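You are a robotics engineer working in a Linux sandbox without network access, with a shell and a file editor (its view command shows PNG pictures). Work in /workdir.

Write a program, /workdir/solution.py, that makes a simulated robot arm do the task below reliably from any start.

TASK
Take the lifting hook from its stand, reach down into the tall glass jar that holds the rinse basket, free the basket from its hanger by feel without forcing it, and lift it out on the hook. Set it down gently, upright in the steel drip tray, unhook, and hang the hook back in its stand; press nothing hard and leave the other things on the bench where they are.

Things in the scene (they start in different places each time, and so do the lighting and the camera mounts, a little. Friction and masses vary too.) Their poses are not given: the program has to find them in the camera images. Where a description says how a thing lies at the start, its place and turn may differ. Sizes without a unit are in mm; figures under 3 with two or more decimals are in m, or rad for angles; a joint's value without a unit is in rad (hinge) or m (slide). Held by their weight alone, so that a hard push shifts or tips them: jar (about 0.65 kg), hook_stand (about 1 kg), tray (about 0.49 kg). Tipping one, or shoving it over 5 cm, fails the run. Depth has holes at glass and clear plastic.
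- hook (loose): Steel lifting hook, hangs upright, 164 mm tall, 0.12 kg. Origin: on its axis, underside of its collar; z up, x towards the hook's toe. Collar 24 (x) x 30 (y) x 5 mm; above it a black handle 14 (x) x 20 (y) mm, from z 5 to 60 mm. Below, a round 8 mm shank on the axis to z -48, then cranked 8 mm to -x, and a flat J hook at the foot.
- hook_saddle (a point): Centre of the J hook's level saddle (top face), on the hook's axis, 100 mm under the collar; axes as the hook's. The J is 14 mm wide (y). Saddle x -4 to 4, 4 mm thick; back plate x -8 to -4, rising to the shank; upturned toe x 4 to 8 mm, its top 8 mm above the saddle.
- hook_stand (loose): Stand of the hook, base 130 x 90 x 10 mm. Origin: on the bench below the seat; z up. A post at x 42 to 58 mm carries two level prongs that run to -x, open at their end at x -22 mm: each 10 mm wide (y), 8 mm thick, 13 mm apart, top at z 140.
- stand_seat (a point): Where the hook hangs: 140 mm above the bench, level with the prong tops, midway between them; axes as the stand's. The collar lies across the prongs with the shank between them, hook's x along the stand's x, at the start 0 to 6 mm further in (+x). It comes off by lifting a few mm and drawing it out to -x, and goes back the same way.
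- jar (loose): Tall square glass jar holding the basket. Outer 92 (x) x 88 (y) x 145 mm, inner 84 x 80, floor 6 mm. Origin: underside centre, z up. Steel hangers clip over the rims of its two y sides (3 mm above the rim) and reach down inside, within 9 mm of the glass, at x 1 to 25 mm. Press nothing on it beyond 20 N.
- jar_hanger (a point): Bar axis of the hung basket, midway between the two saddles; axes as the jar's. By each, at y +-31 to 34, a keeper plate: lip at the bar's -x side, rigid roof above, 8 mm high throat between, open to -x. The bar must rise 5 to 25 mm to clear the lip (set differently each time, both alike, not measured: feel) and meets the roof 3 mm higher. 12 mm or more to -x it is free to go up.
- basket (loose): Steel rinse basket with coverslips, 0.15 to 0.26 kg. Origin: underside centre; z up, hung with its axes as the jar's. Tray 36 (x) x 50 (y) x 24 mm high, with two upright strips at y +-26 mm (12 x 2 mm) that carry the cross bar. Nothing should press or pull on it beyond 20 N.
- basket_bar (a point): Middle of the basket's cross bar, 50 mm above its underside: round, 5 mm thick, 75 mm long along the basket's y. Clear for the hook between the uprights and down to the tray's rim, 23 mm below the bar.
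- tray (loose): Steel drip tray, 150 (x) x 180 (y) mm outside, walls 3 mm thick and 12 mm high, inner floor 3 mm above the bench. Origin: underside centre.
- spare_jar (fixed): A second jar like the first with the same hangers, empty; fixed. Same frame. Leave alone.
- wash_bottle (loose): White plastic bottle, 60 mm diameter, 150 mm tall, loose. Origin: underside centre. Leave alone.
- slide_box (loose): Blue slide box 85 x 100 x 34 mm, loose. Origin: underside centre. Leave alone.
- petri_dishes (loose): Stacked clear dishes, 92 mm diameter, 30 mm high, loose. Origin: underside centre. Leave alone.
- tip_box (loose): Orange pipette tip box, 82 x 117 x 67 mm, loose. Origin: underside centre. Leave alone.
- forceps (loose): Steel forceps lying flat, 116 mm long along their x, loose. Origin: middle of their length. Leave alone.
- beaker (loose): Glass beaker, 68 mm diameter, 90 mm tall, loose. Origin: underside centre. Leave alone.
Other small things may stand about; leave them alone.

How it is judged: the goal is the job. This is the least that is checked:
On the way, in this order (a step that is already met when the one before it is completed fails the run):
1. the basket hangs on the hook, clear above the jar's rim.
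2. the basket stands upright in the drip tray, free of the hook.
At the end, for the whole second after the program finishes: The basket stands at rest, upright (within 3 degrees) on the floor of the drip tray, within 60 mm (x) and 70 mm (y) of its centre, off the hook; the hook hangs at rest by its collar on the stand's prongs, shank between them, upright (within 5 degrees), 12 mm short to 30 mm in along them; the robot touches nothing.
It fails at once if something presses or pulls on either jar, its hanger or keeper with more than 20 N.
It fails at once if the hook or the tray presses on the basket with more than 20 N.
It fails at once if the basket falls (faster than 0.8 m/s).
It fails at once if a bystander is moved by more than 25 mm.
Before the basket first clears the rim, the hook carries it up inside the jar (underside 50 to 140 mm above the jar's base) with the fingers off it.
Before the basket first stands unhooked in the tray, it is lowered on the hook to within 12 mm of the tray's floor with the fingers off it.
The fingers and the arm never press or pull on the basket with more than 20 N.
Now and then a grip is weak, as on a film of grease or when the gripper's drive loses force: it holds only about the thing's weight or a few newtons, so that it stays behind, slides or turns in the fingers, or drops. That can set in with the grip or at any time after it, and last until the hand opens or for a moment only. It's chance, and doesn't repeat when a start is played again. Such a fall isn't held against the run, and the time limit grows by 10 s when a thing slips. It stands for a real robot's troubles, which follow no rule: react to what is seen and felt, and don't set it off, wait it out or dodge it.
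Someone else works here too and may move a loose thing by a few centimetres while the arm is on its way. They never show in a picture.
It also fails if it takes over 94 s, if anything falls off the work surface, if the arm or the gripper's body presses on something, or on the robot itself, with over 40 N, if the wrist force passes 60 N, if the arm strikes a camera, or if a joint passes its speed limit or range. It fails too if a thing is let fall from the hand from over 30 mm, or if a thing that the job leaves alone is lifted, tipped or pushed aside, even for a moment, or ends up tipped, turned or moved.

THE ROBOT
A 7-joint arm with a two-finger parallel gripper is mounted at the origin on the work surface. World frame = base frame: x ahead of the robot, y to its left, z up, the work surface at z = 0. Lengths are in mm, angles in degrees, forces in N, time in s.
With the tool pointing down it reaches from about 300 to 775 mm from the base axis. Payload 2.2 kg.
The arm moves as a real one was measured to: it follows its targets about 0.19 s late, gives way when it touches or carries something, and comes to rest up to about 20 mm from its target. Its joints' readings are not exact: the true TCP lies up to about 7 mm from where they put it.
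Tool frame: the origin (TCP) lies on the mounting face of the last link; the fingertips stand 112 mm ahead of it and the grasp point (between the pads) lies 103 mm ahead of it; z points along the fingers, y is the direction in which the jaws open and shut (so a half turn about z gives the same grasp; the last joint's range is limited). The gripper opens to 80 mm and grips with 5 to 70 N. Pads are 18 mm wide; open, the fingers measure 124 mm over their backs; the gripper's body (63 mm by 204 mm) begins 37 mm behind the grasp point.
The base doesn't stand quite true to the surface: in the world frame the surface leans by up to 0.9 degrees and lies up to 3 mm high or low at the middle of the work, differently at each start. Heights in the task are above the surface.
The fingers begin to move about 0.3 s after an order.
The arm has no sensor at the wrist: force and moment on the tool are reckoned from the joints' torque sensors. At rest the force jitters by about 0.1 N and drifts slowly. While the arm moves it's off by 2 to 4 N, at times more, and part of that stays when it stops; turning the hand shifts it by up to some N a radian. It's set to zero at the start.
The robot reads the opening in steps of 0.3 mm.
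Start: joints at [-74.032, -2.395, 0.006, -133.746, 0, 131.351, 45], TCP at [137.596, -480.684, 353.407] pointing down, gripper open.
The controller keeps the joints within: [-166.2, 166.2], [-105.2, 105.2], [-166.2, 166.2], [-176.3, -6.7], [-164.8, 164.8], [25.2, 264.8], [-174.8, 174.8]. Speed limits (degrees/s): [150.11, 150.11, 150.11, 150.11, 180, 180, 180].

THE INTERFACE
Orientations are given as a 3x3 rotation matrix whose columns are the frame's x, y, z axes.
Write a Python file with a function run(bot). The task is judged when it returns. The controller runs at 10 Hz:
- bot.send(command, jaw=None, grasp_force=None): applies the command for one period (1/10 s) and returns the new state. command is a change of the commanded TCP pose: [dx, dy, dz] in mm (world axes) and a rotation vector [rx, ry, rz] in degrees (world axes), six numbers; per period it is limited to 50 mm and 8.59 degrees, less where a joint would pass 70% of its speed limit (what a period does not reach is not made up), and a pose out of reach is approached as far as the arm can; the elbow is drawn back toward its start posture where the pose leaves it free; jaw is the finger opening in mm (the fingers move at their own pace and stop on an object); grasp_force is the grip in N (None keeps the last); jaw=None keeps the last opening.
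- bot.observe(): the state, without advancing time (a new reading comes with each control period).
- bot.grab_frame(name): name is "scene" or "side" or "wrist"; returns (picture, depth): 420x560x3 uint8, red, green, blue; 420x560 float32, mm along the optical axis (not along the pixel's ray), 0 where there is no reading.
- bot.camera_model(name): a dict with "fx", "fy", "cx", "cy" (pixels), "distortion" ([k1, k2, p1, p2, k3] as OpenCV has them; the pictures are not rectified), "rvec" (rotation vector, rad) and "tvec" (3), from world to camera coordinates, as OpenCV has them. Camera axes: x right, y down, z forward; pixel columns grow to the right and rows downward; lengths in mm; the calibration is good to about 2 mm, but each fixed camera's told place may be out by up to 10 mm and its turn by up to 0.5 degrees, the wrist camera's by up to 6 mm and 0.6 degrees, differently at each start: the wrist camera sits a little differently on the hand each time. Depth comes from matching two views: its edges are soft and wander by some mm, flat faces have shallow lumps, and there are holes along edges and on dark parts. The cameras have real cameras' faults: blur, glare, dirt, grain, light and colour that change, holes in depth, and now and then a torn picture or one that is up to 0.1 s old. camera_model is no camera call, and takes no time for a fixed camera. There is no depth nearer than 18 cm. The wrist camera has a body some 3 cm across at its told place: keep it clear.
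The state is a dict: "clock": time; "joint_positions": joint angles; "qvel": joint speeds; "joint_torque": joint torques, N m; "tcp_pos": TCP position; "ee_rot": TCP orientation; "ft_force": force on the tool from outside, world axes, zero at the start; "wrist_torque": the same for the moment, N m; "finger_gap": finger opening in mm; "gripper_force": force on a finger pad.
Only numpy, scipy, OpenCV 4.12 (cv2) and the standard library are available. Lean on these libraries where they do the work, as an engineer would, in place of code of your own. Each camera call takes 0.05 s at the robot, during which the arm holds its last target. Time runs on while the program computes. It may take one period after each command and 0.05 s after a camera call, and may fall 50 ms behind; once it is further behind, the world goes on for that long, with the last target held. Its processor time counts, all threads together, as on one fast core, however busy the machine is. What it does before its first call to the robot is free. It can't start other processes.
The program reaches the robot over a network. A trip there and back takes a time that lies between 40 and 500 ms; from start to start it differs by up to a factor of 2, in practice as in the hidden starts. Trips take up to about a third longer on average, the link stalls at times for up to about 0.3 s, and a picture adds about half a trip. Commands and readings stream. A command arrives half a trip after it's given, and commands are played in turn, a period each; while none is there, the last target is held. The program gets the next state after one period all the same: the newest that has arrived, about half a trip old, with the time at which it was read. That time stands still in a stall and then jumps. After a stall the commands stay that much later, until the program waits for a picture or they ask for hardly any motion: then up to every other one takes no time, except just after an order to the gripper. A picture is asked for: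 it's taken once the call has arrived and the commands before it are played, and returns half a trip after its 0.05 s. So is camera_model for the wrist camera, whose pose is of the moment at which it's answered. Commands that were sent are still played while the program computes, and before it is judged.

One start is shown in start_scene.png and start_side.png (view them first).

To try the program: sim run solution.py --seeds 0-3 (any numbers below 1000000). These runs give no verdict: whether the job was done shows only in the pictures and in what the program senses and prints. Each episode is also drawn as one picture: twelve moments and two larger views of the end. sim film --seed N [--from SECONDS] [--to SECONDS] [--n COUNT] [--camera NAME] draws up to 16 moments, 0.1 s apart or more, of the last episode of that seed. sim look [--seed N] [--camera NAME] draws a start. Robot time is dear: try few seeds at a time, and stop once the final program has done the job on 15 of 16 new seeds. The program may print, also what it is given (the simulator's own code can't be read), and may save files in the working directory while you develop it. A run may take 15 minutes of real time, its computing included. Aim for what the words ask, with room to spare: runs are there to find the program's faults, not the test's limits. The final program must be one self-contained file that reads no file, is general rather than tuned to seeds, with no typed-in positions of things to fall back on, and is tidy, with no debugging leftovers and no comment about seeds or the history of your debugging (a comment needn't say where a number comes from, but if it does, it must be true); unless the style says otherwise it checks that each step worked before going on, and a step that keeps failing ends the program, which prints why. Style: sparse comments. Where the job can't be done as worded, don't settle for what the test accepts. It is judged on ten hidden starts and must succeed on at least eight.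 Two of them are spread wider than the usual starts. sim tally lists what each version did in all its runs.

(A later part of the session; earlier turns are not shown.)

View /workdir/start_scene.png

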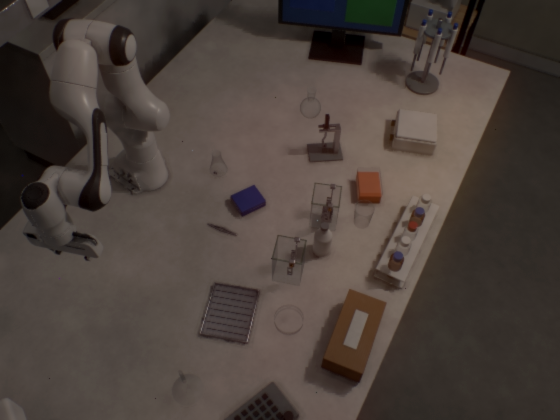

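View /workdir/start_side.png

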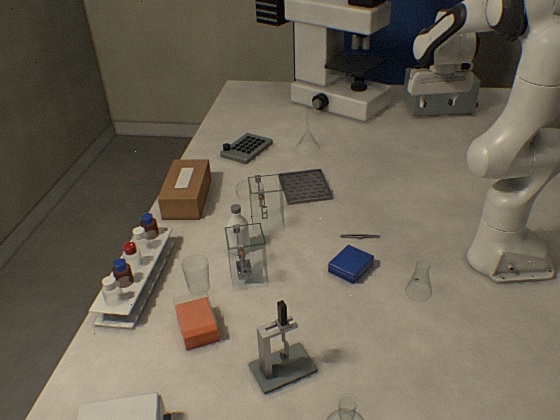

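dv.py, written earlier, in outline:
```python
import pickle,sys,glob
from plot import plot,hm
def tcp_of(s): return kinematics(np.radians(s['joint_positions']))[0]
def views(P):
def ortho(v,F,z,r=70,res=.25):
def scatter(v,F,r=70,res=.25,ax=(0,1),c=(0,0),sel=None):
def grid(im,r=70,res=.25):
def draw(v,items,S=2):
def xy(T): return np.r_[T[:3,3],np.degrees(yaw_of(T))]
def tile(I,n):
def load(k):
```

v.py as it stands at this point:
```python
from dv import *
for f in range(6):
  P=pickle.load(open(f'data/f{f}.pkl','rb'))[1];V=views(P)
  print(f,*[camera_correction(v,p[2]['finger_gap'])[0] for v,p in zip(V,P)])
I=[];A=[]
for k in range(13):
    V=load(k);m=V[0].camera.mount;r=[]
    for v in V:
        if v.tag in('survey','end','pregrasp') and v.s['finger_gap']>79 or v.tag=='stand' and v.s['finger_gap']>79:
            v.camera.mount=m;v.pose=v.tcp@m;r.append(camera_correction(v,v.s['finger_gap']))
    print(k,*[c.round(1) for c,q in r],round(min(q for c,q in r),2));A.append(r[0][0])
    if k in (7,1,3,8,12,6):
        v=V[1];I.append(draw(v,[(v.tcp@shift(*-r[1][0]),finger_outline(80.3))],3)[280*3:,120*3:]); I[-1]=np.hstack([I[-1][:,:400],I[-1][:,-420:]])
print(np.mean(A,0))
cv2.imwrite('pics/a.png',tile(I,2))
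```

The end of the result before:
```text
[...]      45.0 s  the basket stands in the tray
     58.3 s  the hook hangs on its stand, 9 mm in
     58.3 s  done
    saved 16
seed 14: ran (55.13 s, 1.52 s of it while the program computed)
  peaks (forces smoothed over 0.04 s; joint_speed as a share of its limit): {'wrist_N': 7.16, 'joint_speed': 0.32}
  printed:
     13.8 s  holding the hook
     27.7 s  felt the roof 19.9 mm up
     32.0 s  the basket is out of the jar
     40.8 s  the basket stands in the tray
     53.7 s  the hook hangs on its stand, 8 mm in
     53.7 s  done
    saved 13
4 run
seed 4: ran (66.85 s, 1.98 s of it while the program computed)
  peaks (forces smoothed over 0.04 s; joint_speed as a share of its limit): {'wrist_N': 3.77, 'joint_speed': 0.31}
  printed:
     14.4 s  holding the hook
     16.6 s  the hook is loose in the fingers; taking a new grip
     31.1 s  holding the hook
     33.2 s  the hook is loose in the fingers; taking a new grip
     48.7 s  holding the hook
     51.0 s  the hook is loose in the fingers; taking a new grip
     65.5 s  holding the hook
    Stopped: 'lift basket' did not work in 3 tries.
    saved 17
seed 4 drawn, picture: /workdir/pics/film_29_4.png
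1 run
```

```bash
cd /workdir; cat data/r17.txt | head -24; grep -m2 hook data/r2.txt; cat > v.py <<'E'
from dv import *
V=[v for v in load(17) if v.tag=='find_from_above' and v.s['finger_gap']<30][:3];I=[];S=[]
for v in V:
    H=v.tcp@inv(grasp_pose());print(v.s['gripper_force'],v.s['finger_gap'])
    I.append(draw(v,[],2)[100:660,300:860]);S.append(grid(scatter(v,H@shift(z=-100),ax=(2,0),sel=lambda P:abs(P[:,1])<11)))
cv2.imwrite('pics/a.png',np.vstack([np.hstack(I),np.hstack(S)]))
E
python3 v.py
```

View /workdir/pics/a.png

```text
   2.5 [(0.86, ([385.7, 228. ,  -4.4,  15. ])), (0.66, ([573.7, 192. ,  -5. , -22.5])), (0.86, ([ 409.7, -231.9,    5.6,   -0. ]))]
   4.8 [(0.86, ([385.7, 228. ,  -4.4,  15. ])), (0.93, ([585.1, 197.9,   3. , -22.5])), (0.86, ([ 409.7, -231.9,    5.6,   -0. ]))]
   4.8 [(([-1.4, -1.3, -5.2]), (0.5737891707605249)), (([-1.2, -1.5, -5.4]), (0.6324807678531378))]
   7.0 stand 0.71
   7.0 [391.5 244.    6.9  13.3] 0.46
   9.8 recheck [4.4 2.6 0.  0.1] 0.35 0.37
   12.6 collar 1
   16.4 jar 0.91
   16.4 [580.9 202.5   5.9 -19.2] 0.44
   16.4 hook [0.1 5.6 0. ] ((0.5910475), (260), ([-5.5,  7. ]))
   18.9 stand 0.74
   18.9 [391.9 245.3   7.3  13. ] 0.46
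   18.9 hook [0.1 5.6 0.2] ((0.582379), (265), ([-5.8,  7.2]))
   21.7 recheck [-2.2  3.2  0.   0.2] 0.33 0.27
   25.9 hung -5.0 [-0.4  0.1  5. ]
   29.2 collar 0
   33.1 jar 0.88
   33.1 [580.7 202.8   6.1 -19.1] 0.45
   33.1 hook [ 0.5  5.2 -0.3] ((0.5884972), (269), ([-6.2,  6.7]))
   35.9 stand 0.74
   35.9 [394.6 246.1   7.4  13.1] 0.43
   35.9 hook [ 0.2  5.3 -0.4] ((0.59509826), (247), ([-5.7,  6.6]))
   39.2 recheck [-4.8  2.9  0.   0. ] 0.35 0.27
   43.5 hung -6.0 [-0.6  0.3  6.1]
   16.6 hook [ 0.3 -0.8  1.4] ((0.5657764), (243), ([-5.2,  7.5]))
   19.3 hook [ 0.2 -0.8  0.8] ((0.57084525), (257), ([-6. ,  7.3]))
59.98560905456543 19.425
59.985398054122925 19.425
59.97619986534119 19.425
```

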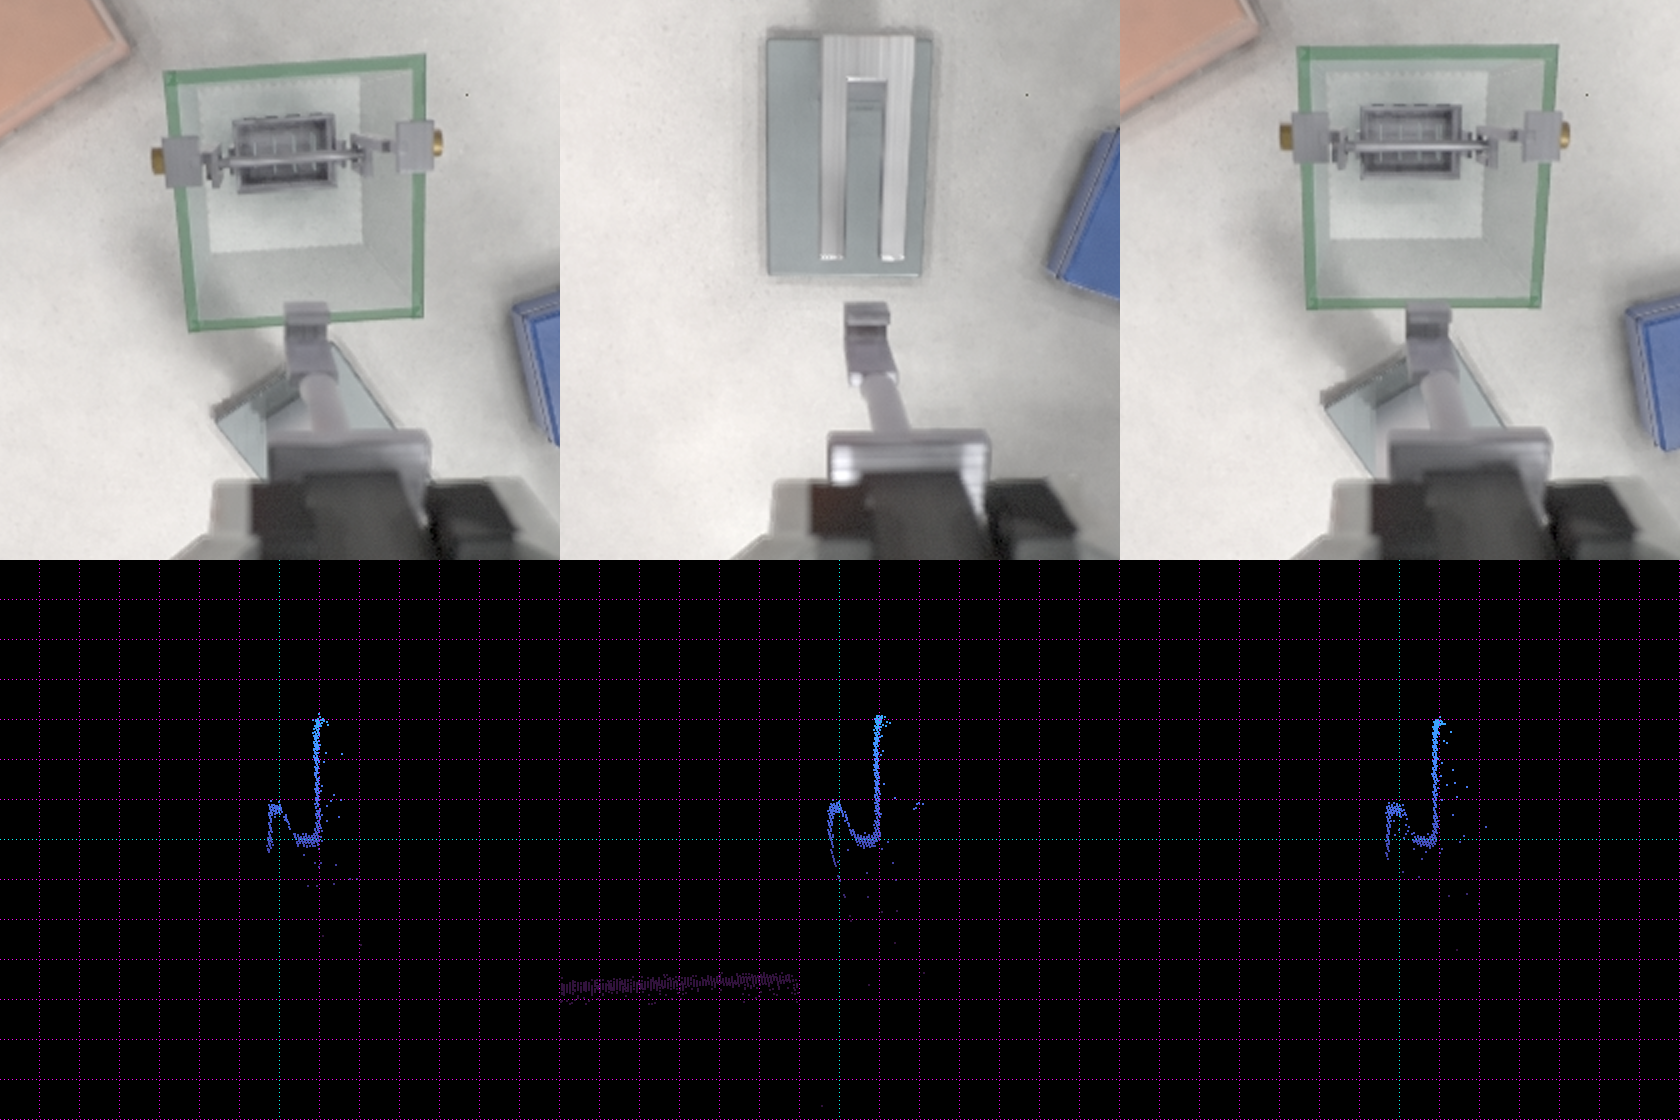

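```bash
cd /workdir; cat > v.py <<'E'
from dv import *
import dv
I=[]
for k in (17,2,15,16):
  for v in load(k):
    if v.tag in('take_hook','pregrasp'):
        P=BASE_OUTLINE+LOADED_PRONGS;F=recheck(v,P,v.st['stand']);I.append(draw(v,[(F,P)],3)[150:950,660:1160]);break
cv2.imwrite('pics/a.png',tile(I,4))
E
python3 v.py
```

View /workdir/pics/a.png

```text
recheck [4.35 2.64 0.   0.11] 0.35 0.37
recheck [-1.76  2.53  0.    0.35] 0.38 0.24
recheck [ 0.38  4.05  0.   -0.41] 0.36 0.31
recheck [-0.59  4.35  0.   -0.02] 0.41 0.28
```

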